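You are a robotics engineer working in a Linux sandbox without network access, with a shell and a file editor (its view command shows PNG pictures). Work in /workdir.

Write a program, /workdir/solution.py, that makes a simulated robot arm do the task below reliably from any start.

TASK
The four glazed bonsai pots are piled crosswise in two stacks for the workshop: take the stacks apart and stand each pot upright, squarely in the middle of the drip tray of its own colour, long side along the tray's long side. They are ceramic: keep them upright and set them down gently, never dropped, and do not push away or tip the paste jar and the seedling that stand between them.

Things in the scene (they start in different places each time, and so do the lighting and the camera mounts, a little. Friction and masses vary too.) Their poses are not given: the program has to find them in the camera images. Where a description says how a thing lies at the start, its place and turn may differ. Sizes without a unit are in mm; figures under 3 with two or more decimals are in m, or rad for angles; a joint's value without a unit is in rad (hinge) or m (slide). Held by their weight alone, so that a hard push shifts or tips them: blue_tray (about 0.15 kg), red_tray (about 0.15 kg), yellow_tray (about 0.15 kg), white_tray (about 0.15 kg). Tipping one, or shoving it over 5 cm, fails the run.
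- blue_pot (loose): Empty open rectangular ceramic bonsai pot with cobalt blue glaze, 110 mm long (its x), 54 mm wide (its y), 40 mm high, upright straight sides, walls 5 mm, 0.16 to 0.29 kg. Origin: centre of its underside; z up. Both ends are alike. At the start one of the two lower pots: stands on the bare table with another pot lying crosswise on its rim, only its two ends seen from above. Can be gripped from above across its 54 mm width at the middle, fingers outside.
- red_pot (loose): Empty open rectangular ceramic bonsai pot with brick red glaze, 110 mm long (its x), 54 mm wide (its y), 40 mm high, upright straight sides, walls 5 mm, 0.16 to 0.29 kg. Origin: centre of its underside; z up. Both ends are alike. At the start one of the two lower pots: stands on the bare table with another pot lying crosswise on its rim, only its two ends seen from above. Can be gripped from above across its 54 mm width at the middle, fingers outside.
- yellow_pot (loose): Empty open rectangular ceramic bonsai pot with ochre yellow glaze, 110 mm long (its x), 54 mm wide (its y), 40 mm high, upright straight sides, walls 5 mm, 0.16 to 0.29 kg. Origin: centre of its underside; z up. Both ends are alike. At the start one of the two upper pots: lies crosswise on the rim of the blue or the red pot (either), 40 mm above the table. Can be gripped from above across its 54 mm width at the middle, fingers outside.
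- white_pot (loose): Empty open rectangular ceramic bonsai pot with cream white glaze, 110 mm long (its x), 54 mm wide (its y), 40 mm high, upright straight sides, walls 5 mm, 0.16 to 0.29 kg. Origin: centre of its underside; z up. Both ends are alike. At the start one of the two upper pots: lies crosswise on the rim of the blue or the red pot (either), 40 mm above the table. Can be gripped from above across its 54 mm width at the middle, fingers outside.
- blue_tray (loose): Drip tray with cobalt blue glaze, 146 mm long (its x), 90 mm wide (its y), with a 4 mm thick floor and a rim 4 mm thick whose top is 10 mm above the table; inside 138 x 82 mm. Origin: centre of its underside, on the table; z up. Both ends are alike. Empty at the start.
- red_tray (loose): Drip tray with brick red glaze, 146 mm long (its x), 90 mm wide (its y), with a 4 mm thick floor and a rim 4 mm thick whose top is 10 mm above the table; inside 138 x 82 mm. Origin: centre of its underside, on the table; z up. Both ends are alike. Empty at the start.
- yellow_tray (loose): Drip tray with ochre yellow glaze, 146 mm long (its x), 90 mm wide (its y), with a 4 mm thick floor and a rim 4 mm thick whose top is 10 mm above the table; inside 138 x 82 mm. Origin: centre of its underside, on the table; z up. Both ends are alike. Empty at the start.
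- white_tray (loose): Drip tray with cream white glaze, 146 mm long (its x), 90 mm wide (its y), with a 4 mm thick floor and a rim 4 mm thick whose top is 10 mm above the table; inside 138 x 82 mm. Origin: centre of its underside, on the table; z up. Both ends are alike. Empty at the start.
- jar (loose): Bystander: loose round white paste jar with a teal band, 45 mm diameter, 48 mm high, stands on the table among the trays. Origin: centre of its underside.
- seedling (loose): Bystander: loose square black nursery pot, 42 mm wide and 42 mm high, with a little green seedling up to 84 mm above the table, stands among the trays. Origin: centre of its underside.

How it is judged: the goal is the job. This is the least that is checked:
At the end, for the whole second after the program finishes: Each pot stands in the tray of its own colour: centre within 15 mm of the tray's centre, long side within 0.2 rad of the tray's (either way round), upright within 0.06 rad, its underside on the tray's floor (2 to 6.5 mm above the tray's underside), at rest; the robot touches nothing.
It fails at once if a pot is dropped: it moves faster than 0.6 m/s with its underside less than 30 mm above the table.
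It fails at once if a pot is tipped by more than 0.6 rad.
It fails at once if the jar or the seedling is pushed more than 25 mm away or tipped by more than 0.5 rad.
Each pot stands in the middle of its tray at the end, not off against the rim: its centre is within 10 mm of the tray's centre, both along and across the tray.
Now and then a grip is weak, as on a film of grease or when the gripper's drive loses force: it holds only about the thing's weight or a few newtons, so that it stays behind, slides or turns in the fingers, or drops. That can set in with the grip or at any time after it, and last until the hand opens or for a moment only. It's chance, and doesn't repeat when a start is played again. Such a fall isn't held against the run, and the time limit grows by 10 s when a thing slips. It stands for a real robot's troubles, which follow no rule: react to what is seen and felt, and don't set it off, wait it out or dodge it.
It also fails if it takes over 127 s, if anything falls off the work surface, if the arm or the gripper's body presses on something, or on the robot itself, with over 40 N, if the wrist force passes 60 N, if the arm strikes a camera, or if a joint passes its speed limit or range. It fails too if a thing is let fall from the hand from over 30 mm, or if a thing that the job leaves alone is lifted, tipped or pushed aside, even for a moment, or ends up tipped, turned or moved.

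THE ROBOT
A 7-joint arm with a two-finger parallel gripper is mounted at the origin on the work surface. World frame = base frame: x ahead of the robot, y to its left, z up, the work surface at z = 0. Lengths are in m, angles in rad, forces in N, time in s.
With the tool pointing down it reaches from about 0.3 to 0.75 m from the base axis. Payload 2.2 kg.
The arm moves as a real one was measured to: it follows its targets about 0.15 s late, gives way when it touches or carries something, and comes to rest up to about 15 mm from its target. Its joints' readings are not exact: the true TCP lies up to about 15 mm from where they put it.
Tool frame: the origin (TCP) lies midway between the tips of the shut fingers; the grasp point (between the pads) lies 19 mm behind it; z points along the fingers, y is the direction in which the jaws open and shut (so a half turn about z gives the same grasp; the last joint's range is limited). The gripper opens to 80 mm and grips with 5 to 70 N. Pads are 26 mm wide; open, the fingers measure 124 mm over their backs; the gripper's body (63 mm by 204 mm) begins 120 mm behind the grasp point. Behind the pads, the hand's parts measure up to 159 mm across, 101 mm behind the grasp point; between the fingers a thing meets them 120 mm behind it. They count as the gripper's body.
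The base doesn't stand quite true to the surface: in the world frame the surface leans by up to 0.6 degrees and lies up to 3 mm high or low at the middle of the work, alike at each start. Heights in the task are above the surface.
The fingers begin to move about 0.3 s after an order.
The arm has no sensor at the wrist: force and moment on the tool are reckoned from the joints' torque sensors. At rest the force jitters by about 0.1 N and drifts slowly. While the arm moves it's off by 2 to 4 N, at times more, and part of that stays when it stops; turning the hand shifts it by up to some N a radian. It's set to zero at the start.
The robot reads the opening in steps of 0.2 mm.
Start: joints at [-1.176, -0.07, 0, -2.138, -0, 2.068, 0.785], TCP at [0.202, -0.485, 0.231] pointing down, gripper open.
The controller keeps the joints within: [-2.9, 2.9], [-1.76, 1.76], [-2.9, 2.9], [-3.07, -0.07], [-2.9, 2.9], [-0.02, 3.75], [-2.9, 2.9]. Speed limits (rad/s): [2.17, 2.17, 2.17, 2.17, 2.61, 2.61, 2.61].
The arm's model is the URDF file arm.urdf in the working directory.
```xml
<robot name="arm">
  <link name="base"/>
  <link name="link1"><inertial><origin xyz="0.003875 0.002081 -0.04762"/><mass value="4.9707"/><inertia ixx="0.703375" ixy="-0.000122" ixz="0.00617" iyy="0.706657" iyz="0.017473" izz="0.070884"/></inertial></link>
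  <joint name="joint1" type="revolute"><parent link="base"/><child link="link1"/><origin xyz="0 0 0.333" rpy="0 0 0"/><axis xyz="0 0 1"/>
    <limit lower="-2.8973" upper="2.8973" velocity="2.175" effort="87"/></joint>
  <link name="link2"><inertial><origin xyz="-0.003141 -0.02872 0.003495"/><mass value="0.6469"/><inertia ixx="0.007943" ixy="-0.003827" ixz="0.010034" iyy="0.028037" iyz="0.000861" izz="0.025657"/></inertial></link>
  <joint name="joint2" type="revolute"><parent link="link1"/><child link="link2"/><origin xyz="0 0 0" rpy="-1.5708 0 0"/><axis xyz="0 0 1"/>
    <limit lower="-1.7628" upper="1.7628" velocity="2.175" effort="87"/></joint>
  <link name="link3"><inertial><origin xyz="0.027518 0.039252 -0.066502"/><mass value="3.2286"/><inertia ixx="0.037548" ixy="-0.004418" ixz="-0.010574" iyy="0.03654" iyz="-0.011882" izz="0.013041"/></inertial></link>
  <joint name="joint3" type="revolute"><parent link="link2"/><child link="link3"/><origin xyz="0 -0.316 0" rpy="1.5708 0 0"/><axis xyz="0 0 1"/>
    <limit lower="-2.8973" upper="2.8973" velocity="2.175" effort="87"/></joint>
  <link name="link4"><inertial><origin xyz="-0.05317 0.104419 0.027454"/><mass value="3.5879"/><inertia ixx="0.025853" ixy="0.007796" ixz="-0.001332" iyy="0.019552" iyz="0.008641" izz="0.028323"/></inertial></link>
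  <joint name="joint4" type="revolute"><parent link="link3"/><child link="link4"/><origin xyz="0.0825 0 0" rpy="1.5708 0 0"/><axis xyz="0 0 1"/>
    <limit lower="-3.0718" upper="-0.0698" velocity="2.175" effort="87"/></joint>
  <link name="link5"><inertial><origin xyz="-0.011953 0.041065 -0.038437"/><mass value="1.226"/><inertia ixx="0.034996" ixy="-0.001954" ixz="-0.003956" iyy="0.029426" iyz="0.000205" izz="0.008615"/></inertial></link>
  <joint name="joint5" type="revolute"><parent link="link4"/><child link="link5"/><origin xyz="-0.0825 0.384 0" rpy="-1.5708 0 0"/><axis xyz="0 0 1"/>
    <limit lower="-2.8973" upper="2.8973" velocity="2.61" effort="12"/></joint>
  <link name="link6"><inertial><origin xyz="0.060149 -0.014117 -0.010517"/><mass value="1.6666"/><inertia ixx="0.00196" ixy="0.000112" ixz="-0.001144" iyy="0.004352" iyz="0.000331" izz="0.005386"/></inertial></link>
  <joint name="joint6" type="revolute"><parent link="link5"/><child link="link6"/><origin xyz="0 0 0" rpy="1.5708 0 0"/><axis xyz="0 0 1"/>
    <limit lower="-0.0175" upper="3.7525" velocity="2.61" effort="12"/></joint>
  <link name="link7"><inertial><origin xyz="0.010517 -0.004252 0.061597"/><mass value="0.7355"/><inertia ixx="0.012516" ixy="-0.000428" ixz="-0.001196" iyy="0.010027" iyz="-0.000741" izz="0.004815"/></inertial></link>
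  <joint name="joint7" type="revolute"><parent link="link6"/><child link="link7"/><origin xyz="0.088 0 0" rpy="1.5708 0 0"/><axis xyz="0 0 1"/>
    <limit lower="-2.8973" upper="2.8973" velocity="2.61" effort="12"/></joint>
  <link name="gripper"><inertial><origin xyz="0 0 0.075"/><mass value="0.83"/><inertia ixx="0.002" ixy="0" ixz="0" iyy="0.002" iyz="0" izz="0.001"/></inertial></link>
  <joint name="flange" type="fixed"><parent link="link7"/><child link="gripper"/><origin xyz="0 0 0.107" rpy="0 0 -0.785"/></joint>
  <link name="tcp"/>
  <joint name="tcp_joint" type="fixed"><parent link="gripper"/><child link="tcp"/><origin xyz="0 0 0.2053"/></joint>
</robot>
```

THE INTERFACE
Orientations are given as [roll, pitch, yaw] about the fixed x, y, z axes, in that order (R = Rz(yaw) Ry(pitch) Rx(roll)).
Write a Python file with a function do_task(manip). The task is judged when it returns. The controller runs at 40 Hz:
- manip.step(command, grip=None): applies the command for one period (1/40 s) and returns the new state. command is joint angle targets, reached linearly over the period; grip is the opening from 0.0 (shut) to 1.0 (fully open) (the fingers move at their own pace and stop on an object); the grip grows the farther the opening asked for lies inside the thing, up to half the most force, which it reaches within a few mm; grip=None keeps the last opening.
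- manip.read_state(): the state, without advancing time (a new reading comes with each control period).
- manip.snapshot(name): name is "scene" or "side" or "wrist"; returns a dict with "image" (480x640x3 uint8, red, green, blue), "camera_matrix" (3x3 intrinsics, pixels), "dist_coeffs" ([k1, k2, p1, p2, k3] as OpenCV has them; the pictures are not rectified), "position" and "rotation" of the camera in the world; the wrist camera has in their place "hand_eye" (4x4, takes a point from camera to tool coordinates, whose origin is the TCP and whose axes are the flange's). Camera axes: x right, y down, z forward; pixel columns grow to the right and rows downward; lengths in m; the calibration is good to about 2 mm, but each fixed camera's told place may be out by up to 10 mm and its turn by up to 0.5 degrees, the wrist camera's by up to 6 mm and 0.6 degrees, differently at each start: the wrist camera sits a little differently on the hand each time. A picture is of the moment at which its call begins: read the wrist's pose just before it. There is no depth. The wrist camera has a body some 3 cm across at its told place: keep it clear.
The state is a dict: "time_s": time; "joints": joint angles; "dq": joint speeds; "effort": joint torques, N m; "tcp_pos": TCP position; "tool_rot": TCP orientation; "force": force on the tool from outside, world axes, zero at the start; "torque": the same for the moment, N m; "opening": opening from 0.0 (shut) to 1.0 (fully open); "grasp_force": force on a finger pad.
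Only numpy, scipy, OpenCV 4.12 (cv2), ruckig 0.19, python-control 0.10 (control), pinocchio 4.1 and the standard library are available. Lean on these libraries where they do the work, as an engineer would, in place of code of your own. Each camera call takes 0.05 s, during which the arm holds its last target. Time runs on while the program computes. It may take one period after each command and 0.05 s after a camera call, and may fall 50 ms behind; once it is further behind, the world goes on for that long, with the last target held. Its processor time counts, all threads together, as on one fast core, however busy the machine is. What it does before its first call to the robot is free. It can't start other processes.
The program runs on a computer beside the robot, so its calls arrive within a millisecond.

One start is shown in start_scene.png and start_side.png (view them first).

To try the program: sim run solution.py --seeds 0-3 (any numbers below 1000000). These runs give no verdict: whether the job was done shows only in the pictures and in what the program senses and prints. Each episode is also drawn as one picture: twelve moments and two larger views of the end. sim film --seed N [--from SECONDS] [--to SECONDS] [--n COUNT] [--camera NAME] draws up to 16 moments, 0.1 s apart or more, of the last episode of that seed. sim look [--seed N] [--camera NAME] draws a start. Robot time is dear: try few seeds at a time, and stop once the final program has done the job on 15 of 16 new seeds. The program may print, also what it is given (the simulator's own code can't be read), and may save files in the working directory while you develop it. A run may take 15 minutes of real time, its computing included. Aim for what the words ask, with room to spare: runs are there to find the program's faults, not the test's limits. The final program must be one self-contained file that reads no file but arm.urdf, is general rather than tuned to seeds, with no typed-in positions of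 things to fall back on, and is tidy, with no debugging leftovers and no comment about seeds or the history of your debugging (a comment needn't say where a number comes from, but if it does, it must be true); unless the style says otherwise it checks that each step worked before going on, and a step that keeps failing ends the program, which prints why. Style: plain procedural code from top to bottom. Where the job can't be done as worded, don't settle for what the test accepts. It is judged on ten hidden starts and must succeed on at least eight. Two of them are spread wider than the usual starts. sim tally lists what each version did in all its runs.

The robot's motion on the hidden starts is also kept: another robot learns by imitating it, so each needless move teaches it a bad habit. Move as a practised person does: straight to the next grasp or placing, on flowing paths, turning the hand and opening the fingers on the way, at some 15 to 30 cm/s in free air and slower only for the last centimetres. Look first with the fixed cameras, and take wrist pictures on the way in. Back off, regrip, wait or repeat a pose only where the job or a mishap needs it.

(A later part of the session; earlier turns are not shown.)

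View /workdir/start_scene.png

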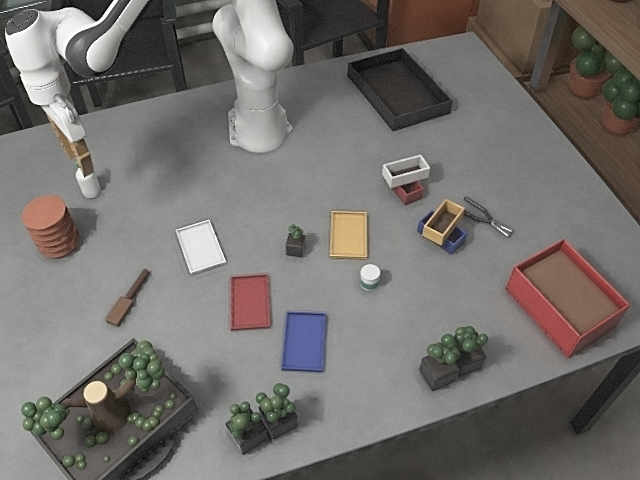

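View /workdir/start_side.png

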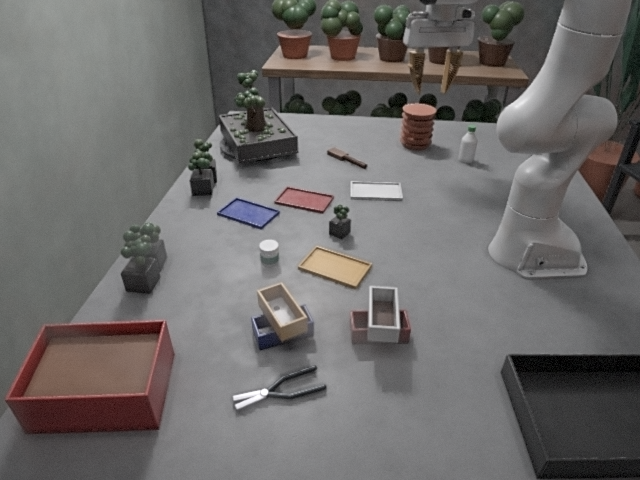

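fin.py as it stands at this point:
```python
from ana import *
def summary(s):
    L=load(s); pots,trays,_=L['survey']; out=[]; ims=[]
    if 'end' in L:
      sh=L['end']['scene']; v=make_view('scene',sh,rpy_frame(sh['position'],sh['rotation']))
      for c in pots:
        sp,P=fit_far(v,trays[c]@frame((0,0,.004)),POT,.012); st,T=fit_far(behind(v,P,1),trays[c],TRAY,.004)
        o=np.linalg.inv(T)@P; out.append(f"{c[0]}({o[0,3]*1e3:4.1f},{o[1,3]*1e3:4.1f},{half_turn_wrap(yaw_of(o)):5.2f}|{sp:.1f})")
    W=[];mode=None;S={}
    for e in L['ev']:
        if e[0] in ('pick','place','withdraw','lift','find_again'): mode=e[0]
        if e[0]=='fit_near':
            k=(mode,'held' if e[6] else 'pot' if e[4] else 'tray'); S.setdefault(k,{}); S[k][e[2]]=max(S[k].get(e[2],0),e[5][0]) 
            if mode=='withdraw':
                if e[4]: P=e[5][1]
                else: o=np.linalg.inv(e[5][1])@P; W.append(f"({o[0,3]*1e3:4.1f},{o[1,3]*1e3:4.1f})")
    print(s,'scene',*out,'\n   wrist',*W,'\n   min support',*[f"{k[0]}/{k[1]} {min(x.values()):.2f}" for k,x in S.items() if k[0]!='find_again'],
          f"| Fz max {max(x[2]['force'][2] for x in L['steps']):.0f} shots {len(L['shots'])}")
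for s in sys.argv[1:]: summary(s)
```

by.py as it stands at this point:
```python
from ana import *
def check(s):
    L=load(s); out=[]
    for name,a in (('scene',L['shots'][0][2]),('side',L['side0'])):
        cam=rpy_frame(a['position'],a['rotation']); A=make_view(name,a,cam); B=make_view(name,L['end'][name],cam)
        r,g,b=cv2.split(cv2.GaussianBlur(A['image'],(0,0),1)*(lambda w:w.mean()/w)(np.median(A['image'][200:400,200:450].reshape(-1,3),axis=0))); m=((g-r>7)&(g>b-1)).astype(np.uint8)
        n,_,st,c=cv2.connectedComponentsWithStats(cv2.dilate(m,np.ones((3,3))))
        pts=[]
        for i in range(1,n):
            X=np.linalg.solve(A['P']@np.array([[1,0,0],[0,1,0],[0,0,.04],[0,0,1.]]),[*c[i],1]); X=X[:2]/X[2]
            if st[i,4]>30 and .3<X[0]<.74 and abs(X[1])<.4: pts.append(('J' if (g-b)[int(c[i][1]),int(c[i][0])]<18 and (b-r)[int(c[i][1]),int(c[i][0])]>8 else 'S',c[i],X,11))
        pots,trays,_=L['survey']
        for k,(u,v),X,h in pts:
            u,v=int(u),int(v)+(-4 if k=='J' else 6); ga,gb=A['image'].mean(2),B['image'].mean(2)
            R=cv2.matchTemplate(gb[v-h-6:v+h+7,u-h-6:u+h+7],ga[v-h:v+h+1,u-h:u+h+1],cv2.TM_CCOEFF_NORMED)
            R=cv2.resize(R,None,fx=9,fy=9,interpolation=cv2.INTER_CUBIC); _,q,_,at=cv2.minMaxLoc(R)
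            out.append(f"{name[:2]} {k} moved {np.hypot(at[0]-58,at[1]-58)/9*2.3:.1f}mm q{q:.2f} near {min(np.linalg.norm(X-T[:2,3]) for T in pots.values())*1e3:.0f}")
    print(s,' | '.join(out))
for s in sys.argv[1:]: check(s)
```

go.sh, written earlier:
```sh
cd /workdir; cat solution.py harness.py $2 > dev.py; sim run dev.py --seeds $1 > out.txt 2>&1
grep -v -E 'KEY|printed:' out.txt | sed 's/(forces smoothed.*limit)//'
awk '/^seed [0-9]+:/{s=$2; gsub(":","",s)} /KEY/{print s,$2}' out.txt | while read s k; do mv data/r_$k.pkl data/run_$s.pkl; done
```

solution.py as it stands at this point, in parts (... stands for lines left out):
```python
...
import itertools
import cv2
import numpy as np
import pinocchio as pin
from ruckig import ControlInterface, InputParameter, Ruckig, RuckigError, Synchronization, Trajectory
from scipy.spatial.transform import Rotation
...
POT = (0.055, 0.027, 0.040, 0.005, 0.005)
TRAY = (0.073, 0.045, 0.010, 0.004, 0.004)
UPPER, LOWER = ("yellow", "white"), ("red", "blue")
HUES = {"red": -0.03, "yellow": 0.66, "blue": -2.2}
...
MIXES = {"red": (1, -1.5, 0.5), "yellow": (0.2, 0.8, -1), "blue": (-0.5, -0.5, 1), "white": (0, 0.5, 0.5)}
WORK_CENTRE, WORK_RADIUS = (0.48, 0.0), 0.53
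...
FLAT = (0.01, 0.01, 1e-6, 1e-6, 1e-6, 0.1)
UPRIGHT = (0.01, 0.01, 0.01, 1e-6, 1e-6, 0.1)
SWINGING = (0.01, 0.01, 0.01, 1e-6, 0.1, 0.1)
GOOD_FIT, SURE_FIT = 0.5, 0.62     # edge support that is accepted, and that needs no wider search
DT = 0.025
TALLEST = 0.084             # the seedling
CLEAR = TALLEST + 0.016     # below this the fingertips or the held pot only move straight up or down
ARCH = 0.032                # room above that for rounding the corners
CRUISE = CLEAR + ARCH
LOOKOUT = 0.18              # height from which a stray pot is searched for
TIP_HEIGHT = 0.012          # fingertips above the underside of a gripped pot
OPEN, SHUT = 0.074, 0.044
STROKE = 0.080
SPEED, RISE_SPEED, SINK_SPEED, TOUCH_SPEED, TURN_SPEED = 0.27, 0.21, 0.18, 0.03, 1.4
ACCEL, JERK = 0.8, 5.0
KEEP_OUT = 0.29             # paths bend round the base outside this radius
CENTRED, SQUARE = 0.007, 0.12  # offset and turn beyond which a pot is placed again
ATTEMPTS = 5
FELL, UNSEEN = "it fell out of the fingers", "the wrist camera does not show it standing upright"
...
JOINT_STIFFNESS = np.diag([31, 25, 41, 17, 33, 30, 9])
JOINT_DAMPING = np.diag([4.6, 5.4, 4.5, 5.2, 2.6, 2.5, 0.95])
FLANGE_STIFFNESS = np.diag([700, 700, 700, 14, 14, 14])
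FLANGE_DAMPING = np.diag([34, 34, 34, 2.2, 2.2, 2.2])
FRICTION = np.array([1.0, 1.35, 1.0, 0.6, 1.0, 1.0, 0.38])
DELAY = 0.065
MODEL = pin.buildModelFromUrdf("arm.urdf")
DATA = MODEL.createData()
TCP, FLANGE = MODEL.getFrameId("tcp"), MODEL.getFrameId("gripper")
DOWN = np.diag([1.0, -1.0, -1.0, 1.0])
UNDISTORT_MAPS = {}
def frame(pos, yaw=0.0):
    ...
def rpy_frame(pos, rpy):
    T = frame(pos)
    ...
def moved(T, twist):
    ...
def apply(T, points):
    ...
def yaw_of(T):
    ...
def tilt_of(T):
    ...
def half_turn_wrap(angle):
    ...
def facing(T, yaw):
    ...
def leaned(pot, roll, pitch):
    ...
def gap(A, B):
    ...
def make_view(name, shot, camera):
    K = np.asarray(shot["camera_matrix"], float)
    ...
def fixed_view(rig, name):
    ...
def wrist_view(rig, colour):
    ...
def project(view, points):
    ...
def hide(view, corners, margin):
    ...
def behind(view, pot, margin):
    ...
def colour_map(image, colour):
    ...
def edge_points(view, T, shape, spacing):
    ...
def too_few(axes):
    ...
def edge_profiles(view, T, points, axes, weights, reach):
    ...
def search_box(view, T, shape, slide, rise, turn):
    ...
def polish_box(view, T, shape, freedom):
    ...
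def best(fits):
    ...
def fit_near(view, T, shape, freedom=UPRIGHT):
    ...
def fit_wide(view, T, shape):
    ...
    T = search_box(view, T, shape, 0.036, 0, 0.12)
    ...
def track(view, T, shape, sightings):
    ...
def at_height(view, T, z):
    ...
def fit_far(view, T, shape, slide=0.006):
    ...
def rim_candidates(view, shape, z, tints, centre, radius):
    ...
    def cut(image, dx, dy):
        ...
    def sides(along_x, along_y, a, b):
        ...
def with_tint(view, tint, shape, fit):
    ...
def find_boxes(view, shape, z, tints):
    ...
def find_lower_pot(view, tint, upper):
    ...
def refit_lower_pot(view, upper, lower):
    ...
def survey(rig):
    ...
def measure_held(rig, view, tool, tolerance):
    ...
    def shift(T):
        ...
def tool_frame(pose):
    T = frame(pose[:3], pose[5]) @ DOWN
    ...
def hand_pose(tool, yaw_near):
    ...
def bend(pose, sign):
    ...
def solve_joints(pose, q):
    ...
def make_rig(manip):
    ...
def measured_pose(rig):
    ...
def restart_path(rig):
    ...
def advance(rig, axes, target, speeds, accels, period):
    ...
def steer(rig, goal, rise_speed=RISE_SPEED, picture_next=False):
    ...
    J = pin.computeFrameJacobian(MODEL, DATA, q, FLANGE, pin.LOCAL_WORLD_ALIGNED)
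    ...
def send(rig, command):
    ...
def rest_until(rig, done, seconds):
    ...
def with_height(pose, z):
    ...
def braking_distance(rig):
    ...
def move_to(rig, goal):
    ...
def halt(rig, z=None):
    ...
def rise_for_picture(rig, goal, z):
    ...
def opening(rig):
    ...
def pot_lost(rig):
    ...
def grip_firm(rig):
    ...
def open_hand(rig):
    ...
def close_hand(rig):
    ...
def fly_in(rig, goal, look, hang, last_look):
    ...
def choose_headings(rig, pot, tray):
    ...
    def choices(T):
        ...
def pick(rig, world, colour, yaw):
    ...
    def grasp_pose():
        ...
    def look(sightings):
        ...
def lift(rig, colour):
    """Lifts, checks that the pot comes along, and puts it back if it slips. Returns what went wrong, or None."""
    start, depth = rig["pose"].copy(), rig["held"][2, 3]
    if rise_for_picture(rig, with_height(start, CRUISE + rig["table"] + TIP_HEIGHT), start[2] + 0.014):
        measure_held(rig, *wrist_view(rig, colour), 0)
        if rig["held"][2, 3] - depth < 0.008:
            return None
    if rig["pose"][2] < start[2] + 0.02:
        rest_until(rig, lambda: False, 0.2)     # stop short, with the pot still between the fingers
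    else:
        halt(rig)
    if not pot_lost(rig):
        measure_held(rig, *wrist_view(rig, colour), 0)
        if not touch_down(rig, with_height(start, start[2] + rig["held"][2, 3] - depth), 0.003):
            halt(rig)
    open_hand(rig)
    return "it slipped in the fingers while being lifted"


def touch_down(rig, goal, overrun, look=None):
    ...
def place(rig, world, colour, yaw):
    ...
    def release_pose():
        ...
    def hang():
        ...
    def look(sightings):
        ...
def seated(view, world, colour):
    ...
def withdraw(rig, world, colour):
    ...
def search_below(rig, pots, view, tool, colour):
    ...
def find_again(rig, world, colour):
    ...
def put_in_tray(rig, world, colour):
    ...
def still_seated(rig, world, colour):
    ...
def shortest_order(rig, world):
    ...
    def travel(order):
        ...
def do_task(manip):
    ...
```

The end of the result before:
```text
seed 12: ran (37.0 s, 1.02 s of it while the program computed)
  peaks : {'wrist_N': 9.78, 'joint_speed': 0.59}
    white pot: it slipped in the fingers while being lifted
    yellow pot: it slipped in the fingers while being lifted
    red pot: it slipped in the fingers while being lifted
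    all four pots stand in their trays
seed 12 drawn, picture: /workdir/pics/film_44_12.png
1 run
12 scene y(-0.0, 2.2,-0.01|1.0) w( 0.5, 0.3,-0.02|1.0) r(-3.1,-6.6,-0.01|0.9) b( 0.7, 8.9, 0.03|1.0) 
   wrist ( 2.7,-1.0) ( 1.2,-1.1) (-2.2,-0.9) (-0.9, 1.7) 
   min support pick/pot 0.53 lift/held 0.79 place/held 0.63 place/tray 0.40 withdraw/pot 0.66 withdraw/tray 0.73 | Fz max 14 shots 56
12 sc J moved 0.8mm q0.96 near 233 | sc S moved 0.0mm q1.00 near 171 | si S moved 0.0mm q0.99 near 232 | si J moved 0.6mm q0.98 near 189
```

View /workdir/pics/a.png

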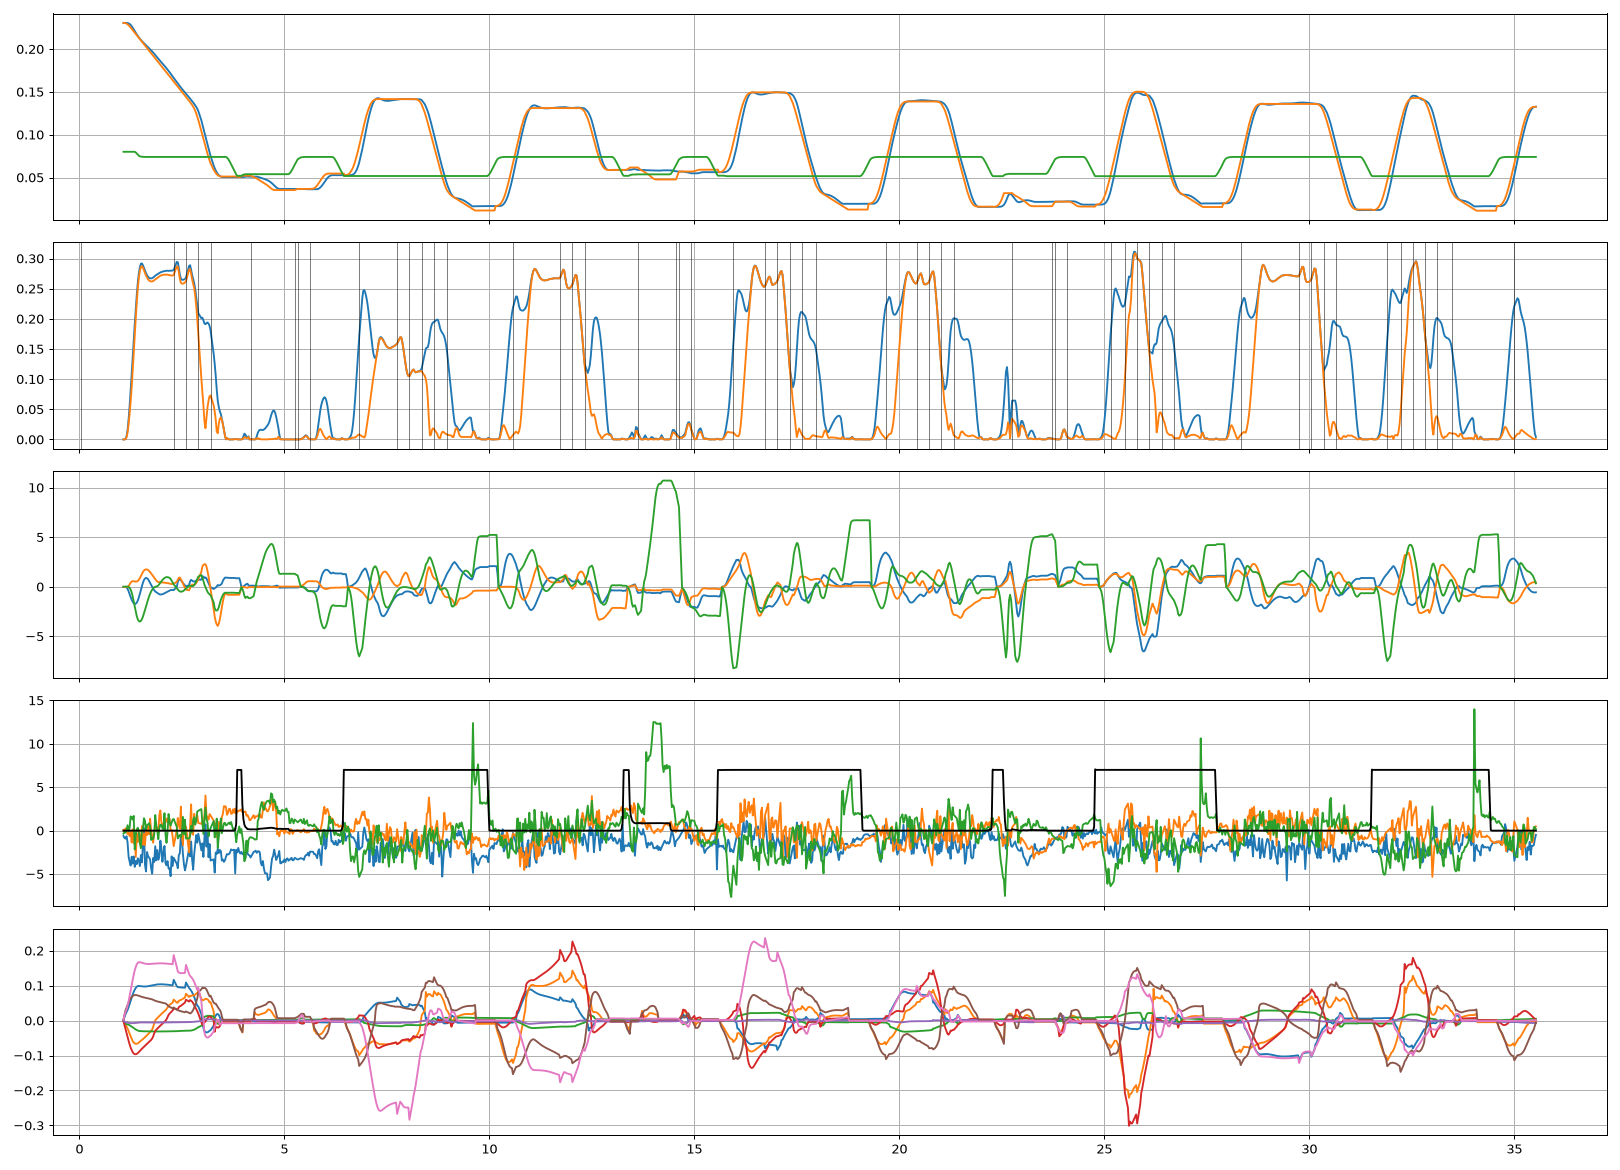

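```bash
cd /workdir; python - <<'E'
s=open('solution.py').read()
a='''        if not touch_down(rig, with_height(start, start[2] + rig["held"][2, 3] - depth), 0.003):
            halt(rig)
'''
assert a in s
s=s.replace(a,'''        resting = start[2] + max(rig["held"][2, 3] - depth, 0)
        if rig["pose"][2] > resting + 0.002:
            touch_down(rig, with_height(start, resting), 0.002)
''')
open('solution.py','w').write(s)
E
md5sum solution.py; bash go.sh 200-203 | grep -v drawn; python fin.py 200 201 202 203; python by.py 200 201 202 203
```

```bash
cd /workdir; sed -n '/^def moved/,/^def survey/p' solution.py
```

```text
35359b03463014c97b6d2a8c4b73e6eb  solution.py
seed 200: ran (29.14 s, 0.79 s of it while the program computed)
  peaks : {'wrist_N': 7.3, 'joint_speed': 0.67}
    all four pots stand in their trays
seed 201: ran (31.54 s, 1.02 s of it while the program computed)
  peaks : {'wrist_N': 8.74, 'joint_speed': 0.73}
    all four pots stand in their trays
seed 202: ran (31.84 s, 0.89 s of it while the program computed)
  peaks : {'wrist_N': 8.7, 'joint_speed': 0.59}
    all four pots stand in their trays
seed 203: ran (28.15 s, 0.82 s of it while the program computed)
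  peaks : {'wrist_N': 7.72, 'joint_speed': 0.68}
    all four pots stand in their trays
4 run
200 scene y( 1.1, 5.2, 0.02|1.0) w(-1.7,-2.3, 0.06|1.0) r(-2.7,-1.2, 0.00|1.0) b( 1.6,-7.5,-0.03|0.9) 
   wrist (-1.2, 0.7) (-0.6, 1.3) (-2.6, 2.0) ( 0.0, 0.0) 
   min support pick/pot 0.61 lift/held 0.81 place/held 0.58 place/tray 0.00 withdraw/pot 0.60 withdraw/tray 0.72 | Fz max 10 shots 43
201 scene y( 2.9,-2.7, 0.05|1.0) w(-1.4,-2.7, 0.00|0.9) r(-2.9, 7.7, 0.01|1.0) b(-7.3,-9.5, 0.22|0.7) 
   wrist (-1.1,-0.8) ( 2.0,-2.8) ( 2.6,-2.3) (-0.1, 0.3) 
   min support pick/pot 0.75 lift/held 0.80 place/held 0.62 place/tray 0.68 withdraw/pot 0.68 withdraw/tray 0.77 | Fz max 19 shots 44
202 scene y( 2.8,-0.0,-0.00|1.0) w( 0.3, 2.8, 0.01|1.0) r( 6.1, 2.6,-0.01|1.0) b( 1.5, 1.4, 0.01|0.9) 
   wrist ( 2.4,-1.4) ( 3.1,-1.1) ( 2.6,-2.4) ( 3.2, 0.3) 
   min support pick/pot 0.66 lift/held 0.75 place/held 0.68 place/tray 0.76 withdraw/pot 0.64 withdraw/tray 0.83 | Fz max 19 shots 44
203 scene y(-0.1,-5.7,-0.01|1.0) w(-0.8,-1.0,-0.02|1.0) r( 1.6, 1.4, 0.01|0.9) b(-0.0, 1.8, 0.02|1.0) 
   wrist ( 0.4,-1.5) (-0.3,-0.1) (-1.0,-0.8) ( 2.4,-0.3) 
   min support pick/pot 0.72 lift/held 0.72 place/held 0.62 place/tray 0.61 withdraw/pot 0.67 withdraw/tray 0.75 | Fz max 11 shots 44
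200 sc S moved 0.5mm q0.87 near 224 | sc S moved 0.8mm q0.88 near 164 | si S moved 0.8mm q0.89 near 239 | si J moved 0.9mm q0.93 near 68
201 sc J moved 0.3mm q0.99 near 168 | sc S moved 0.4mm q0.93 near 119 | si S moved 0.6mm q0.98 near 111 | si S moved 0.3mm q0.98 near 127
202 sc S moved 0.3mm q0.98 near 417 | sc S moved 0.4mm q0.76 near 121 | si S moved 1.4mm q0.65 near 90 | si J moved 1.1mm q0.99 near 509
203 sc S moved 0.0mm q0.96 near 161 | sc S moved 0.8mm q0.82 near 97 | si S moved 0.3mm q0.96 near 123 | si J moved 0.6mm q0.98 near 214
```

```text
def moved(T, twist):
    step = frame(twist[:3])
    step[:3, :3] = pin.exp3(np.array(twist[3:], float))
    return T @ step


def apply(T, points):
    return points @ T[:3, :3].T + T[:3, 3]


def yaw_of(T):
    return np.arctan2(T[1, 0], T[0, 0])


def tilt_of(T):
    return np.arccos(min(abs(T[2, 2]), 1.0))


def half_turn_wrap(angle):
    return (angle + np.pi / 2) % np.pi - np.pi / 2


def facing(T, yaw):
    """The same box with whichever end lies nearer to the given heading as its front."""
    return T if np.cos(yaw_of(T) - yaw) >= 0 else T @ frame((0, 0, 0), np.pi)


def leaned(pot, roll, pitch):
    """The pot tilted about the middle of its rim."""
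    return moved(pot @ frame((0, 0, POT[2])), (0, 0, 0, roll, pitch, 0)) @ frame((0, 0, -POT[2]))


def gap(A, B):
    return np.linalg.norm(A[:2, 3] - B[:2, 3])


# ---------------------------------------------------------------- pictures

def make_view(name, shot, camera):
    K = np.asarray(shot["camera_matrix"], float)
    if name not in UNDISTORT_MAPS:
        UNDISTORT_MAPS[name] = cv2.initUndistortRectifyMap(
            K, np.asarray(shot["dist_coeffs"], float), None, K, (640, 480), cv2.CV_32FC1)
    image = cv2.remap(shot["image"], *UNDISTORT_MAPS[name], cv2.INTER_LINEAR, borderMode=cv2.BORDER_REPLICATE)
    return {"image": image.astype(np.float32), "K": K, "camera": camera,
            "P": K @ np.linalg.inv(camera)[:3], "hidden": np.zeros((480, 640), np.uint8), "glaze": None}


def fixed_view(rig, name):
    shot = rig["manip"].snapshot(name)
    return make_view(name, shot, rpy_frame(shot["position"], shot["rotation"]))


def wrist_view(rig, colour):
    """A wrist picture for fitting things of one glaze, the fingers masked out, and the tool's pose in it."""
    state = rig["manip"].read_state()
    shot = rig["manip"].snapshot("wrist")
    rig["looked"] = state["time_s"]
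    tool = rpy_frame(state["tcp_pos"], state["tool_rot"])
    view = make_view("wrist", shot, tool @ shot["hand_eye"])
    pad = state["opening"] * STROKE / 2
    wedge = ((pad, 0.002), (pad + 0.004, 0.002), (pad, -0.1), (pad + 0.036, -0.1))
    for side in (-1, 1):
        hide(view, apply(tool, np.array([[x, side * y, z] for x in (-0.013, 0.013) for y, z in wedge])), 5)
    return dict(view, glaze=colour), tool


def project(view, points):
    h = points @ view["P"][:, :3].T + view["P"][:, 3]
    return h[..., :2] / np.maximum(h[..., 2:], 1e-3)


def hide(view, corners, margin):
    hull = cv2.convexHull(np.clip(project(view, corners), -5000, 5000).astype(np.int32))
    cv2.fillConvexPoly(view["hidden"], hull, 1)
    cv2.polylines(view["hidden"], [hull], True, 1, 2 * margin)


def behind(view, pot, margin):
    """The view with what the pot covers masked out."""
    view = dict(view, hidden=view["hidden"].copy())
    a, b, h = POT[:3]
    hide(view, apply(pot, np.array(list(itertools.product((-a, a), (-b, b), (0, h))))), margin)
    return view


def colour_map(image, colour):
    """How much each pixel looks like the glaze, from 0 to 1. White is told by being brighter than its surroundings."""
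    grey = np.median(image[::8, ::8].reshape(-1, 3), axis=0)
    r, g, b = cv2.split(cv2.GaussianBlur(image, (0, 0), 0.7) * (grey.mean() / grey))
    level = (r + g + b) / 3 + 10
    u, v = (r - (g + b) / 2) / level, 0.866 * (g - b) / level
    chroma = np.hypot(u, v)
    if colour == "white":
        small = cv2.resize(np.clip(level, 0, 255).astype(np.uint8), (160, 120), interpolation=cv2.INTER_AREA)
        around = cv2.resize(cv2.medianBlur(small, 25), (640, 480)).astype(np.float32)
        return np.clip((level / (around + 1) - 1) / 0.2, 0, 1) * np.clip((0.2 - chroma) / 0.1, 0, 1)
    off = np.abs((np.arctan2(v, u) - HUES[colour] + np.pi) % (2 * np.pi) - np.pi)
    return np.clip((chroma - 0.06) / 0.12, 0, 1) * np.clip((0.42 - off) / 0.2, 0, 1)


# ---------------------------------------------------------------- fitting a box to its edges

def edge_points(view, T, shape, spacing):
    """Points on the level edges that the camera can see, in the box's frame.

    With them come the axis each edge runs along, and a weight whose sign tells on which side the glaze is brighter.
    """
    a, b, h, wall, floor = shape
    eye = apply(np.linalg.inv(T), view["camera"][:3, 3])
    rows = []
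    for axis, side in itertools.product((0, 1), (-1, 1)):
        outside_seen = side * eye[1 - axis] > (b, a)[axis]
        edges = [(0, h, -0.5), (0, 0, -0.7)] if outside_seen else [(0, h, -1.0)]
        edges += [(wall, h, 0.8), (wall, floor, 0.8)] if shape == POT else [(wall, h, 0.6)]
        for inset, z, weight in edges:
            half = np.array([a, b]) - inset
            p = np.tile([0.0, 0.0, z, axis, side * weight], (int(2 * half[axis] / spacing), 1))
            p[:, axis] = np.linspace(-1, 1, len(p)) * (half[axis] - 0.004)
            p[:, 1 - axis] = side * half[1 - axis]
            if z == floor:
                at_rim = p[:, :2] + (eye[:2] - p[:, :2]) * (h - z) / (eye[2] - z)
                p = p[(np.abs(at_rim) < half).all(axis=1)]
            rows.append(p)
    rows = np.vstack(rows)
    px = np.round(project(view, apply(T, rows[:, :3]))).astype(int)
    seen = ((px >= 4) & (px < (636, 476))).all(axis=1)
    seen[seen] = view["hidden"][px[seen, 1], px[seen, 0]] == 0
    return rows[seen, :3], rows[seen, 3].astype(int), rows[seen, 4]


def too_few(axes):
    return np.bincount(axes, minlength=2).min() < 4


def edge_profiles(view, T, points, axes, weights, reach):
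    """Edge strength along a line across each point's edge, and how the edge shifts as the box moves and turns."""
    tiny, each = 1e-4, np.arange(len(points))
    px = project(view, apply(T, points))
    moves = [np.broadcast_to(e, points.shape) for e in np.eye(3)] + [np.cross(e, points) for e in np.eye(3)]
    flow = (project(view, apply(T, points + tiny * np.array(moves))) - px) / tiny
    along = flow[axes, each] / np.linalg.norm(flow[axes, each], axis=1, keepdims=True)
    across = along[:, ::-1] * (1, -1)
    across *= np.sign(weights * (across * flow[1 - axes, each]).sum(axis=1))[:, None]
    jacobian = np.einsum("knc,nc->nk", flow, across)
    half = int(np.ceil(np.abs(jacobian).dot(reach).max())) + 4
    line = px[:, None] + np.arange(-half - 3, half + 4)[:, None] * across[:, None]
    strip = sum(cv2.remap(view["image"], (line + slide * along[:, None]).astype(np.float32), None, cv2.INTER_LINEAR,
                          borderMode=cv2.BORDER_REPLICATE) for slide in (-1.5, 0, 1.5)) / 3
    step, level = strip[:, 4:-2] - strip[:, 2:-4], strip[:, 3:-3] @ np.full(3, 1 / 3, np.float32)
    contrast = np.sqrt(np.einsum("nmc,nmc->nm", step, step)) / (level + 40)
    strength = contrast ** 2 / (contrast ** 2 + 0.12 ** 2) + 0.1 * np.minimum(contrast, 1)
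    if view["glaze"]:
        # Shadows beside a rim have sharp edges too, so only those count where the glaze sets in on the right side.
        # Colour is more blurred than brightness and is compared over a longer span.
        glaze = strip @ np.float32(MIXES[view["glaze"]])
        change = glaze[:, 4:-2] - glaze[:, 2:-4] if view["glaze"] == "white" else glaze[:, 6:] - glaze[:, :-6]
        change = np.clip(change / (cv2.dilate(np.maximum(glaze, 0), np.ones((1, 7), np.uint8))[:, 3:-3] + 25), 0, 1)
        strength = 0.7 * strength * np.minimum(change / 0.1, 1) + 0.7 * change
    return strength, jacobian, half


def search_box(view, T, shape, slide, rise, turn):
    """The best pose on a grid around T. Long edges fix y and short edges fix x, so the two are searched apart."""
    points, axes, weights = edge_points(view, T, shape, 0.006)
    if too_few(axes):
        return T
    strength, jacobian, half = edge_profiles(view, T, points, axes, weights, (slide, slide, rise, 0, 0, turn))
    eye = apply(np.linalg.inv(T), view["camera"][:3, 3])
    pixel = np.linalg.norm(eye) / view["K"][0, 0]
    slides = np.linspace(-slide, slide, 2 * int(np.ceil(min(slide / pixel, 24))) + 1)
    strength = cv2.GaussianBlur(strength * np.abs(weights, dtype=np.float32)[:, None], (7, 1),
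                                max(0.5, 0.6 * (slides[1] - slides[0]) / pixel))
    twists = np.array([[*(eye / eye[2] * z), 0, 0, t]
                       for z in np.linspace(-rise, rise, 7 if rise else 1) for t in np.linspace(-turn, turn, 9)])
    total, shift = np.zeros(len(twists)), np.zeros_like(twists)
    for axis in (0, 1):
        own = np.flatnonzero(axes == axis)
        base = (twists @ jacobian[own].T + half + 0.5).astype(np.float32)
        index = (base[:, None] + np.outer(slides, jacobian[own, 1 - axis]).astype(np.float32)).astype(np.int32)
        score = strength.ravel()[np.clip(index, 0, 2 * half) + own * (2 * half + 1)].sum(axis=2)
        total += score.max(axis=1)
        shift[:, 1 - axis] = slides[score.argmax(axis=1)]
    return moved(T, (twists + shift)[total.argmax()])


def polish_box(view, T, shape, freedom):
    """Least-squares fit to the nearest edges. Returns how well the edges bear it out, and the pose."""
    points, axes, weights = edge_points(view, T, shape, 0.004)
    if too_few(axes):
        return 0.0, T
    strength, jacobian, half = edge_profiles(view, T, points, axes, weights, np.zeros(6))
    steps, weights, twist = np.arange(-half, half + 1), np.abs(weights), np.zeros(6)
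    for width in (1.6, 1.6, 1.6, 1.3, 1.3, 1.3, 1.0, 1.0):
        near = np.exp(-0.5 * ((steps - (jacobian @ twist)[:, None]) / width) ** 2)
        pull = near * strength ** 3 * weights[:, None]
        twist = np.linalg.solve(jacobian.T * pull.sum(axis=1) @ jacobian + np.diag(1 / np.square(freedom)),
                                jacobian.T @ (pull @ steps))
    found = (strength * (near > 0.5)).max(axis=1)
    along, across = (np.average(found[axes == axis], weights=weights[axes == axis]) for axis in (0, 1))
    return float(np.sqrt(along * across)), moved(T, twist)


def best(fits):
    return max(fits, key=lambda fit: fit[0])


def fit_near(view, T, shape, freedom=UPRIGHT):
    """Fits a box that is within a centimetre of T in a wrist picture."""
    return polish_box(view, search_box(view, T, shape, 0.009, 0 if freedom == FLAT else 0.009, 0.05), shape, freedom)


def fit_wide(view, T, shape):
    """Fits a box that may be some centimetres to the side of T in a wrist picture."""
    T = search_box(view, T, shape, 0.036, 0, 0.12)
    return fit_near(view, search_box(view, T, shape, 0.018, 0, 0.08), shape)


def track(view, T, shape, sightings):
    """The box's pose in a wrist picture on the way in, or None if it can't be made out."""
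    support, fitted = fit_near(view, T, shape) if sightings >= 2 else (0.0, T)
    if support < SURE_FIT:
        support, fitted = best([(support, fitted), fit_wide(view, T, shape)])
    return fitted if support >= GOOD_FIT else None


def at_height(view, T, z):
    """The pose slid along the camera's line of sight to height z."""
    ray = T[:3, 3] - view["camera"][:3, 3]
    return frame(ray * (z - T[2, 3]) / ray[2]) @ T


def fit_far(view, T, shape, slide=0.006):
    """Fits a box of known height in a fixed camera's picture."""
    return polish_box(view, search_box(view, T, shape, slide, 0, 0.08), shape, FLAT)


# ---------------------------------------------------------------- finding things

def rim_candidates(view, shape, z, tints, centre, radius):
    """Slides the rim's outline, at every turn, over the plane it lies in. Returns likely poses for each colour."""
    cell, border = 0.0035, 26
    n = int(radius / cell) + border
    a, b = (shape[0] - shape[3] / 2) / cell, (shape[1] - shape[3] / 2) / cell
    grid = np.array([[cell, 0, -n * cell], [0, cell, -n * cell], [0, 0, shape[2]], [0, 0, 1]])
    size, flags = (2 * n + 1, 2 * n + 1), cv2.INTER_LINEAR | cv2.WARP_INVERSE_MAP
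    windows = (round(a) | 1, 1), (1, round(b) | 1)
    shade = np.log(view["image"] + 40)

    def cut(image, dx, dy):
        return image[border + round(dy):round(dy) - border, border + round(dx):round(dx) - border]

    def sides(along_x, along_y, a, b):
        return ([(cut(along_x, -a / 2, y) + cut(along_x, a / 2, y)) / 2 for y in (-b, b)]
                + [(cut(along_y, x, -b / 2) + cut(along_y, x, b / 2)) / 2 for x in (-a, a)])

    peaks = {colour: [] for colour in tints}
    for yaw in np.arange(0, np.pi, np.pi / 30):
        plane = frame((*centre, z), yaw)
        H = view["P"] @ plane @ grid
        flat = cv2.warpPerspective(shade, H, size, flags=flags, borderMode=cv2.BORDER_REPLICATE)
        edges = []
        for order, window, thickness in zip(((0, 1), (1, 0)), windows, ((3, 1), (1, 3))):
            slope = cv2.Sobel(cv2.blur(flat, window), -1, *order, ksize=1)
            power = cv2.dilate(cv2.transform(slope * slope, np.ones((1, 3))), np.ones(thickness, np.uint8))
            edges.append(power / (power + 0.25 ** 2))
        outline = np.sqrt(np.sqrt(np.prod(sides(*edges, a, b), axis=0)))
        for colour, tint in tints.items():
            flat = cv2.warpPerspective(tint, H, size, flags=flags)
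            runs = [cv2.blur(flat, window) for window in windows]
            score = outline * (sum(sides(*runs, a, b)) - 0.5 * sum(sides(*runs, a + 3, b + 3)))
            for _ in range(2):
                _, peak, _, at = cv2.minMaxLoc(score)
                peaks[colour].append((peak, plane @ frame((*(np.add(at, border - n) * cell), 0))))
                cv2.circle(score, at, 4, 0, -1)
    return {colour: [T for _, T in sorted(found, key=lambda p: -p[0])[:8]] for colour, found in peaks.items()}


def with_tint(view, tint, shape, fit):
    """Weighs a fit by how much of its visible rim has the right colour."""
    support, T = fit
    points, _, _ = edge_points(view, T, shape, 0.008)
    px = np.round(project(view, apply(T, points[points[:, 2] == shape[2]]))).astype(int)
    if len(px) == 0:
        return 0.0, T
    around = [tint[px[:, 1] + dy, px[:, 0] + dx] for dx, dy in itertools.product((-1, 0, 1), repeat=2)]
    return support * float(np.max(around, axis=0).mean()), T


def find_boxes(view, shape, z, tints):
    """The best-matching box of each colour that stands at height z anywhere in the work area."""
    candidates = rim_candidates(view, shape, z, tints, WORK_CENTRE, WORK_RADIUS)
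    return {colour: best(with_tint(view, tint, shape, fit_far(view, T, shape)) for T in candidates[colour])
            for colour, tint in tints.items()}


def find_lower_pot(view, tint, upper):
    """The pot that lies crosswise under an upper one."""
    view = behind(view, upper, 1)
    starts = (frame((*upper[:2, 3], 0), yaw_of(upper) + np.pi / 2 + turn) for turn in np.linspace(-0.48, 0.48, 9))
    return best(with_tint(view, tint, POT, fit_far(view, T, POT, 0.018)) for T in starts)


def refit_lower_pot(view, upper, lower):
    """Measures a lower pot from its two ends in a wrist picture of the stack."""
    view = behind(view, upper, 3)
    centre = upper[:3, 3] - (0, 0, POT[2])
    starts = (frame(centre, yaw_of(upper) + np.pi / 2 + turn) for turn in np.linspace(-0.56, 0.56, 7))
    support, T = best(fit_near(view, search_box(view, T, POT, 0.018, 0, 0.1), POT) for T in starts)
    return T if support >= GOOD_FIT else lower


def survey(rig):
```

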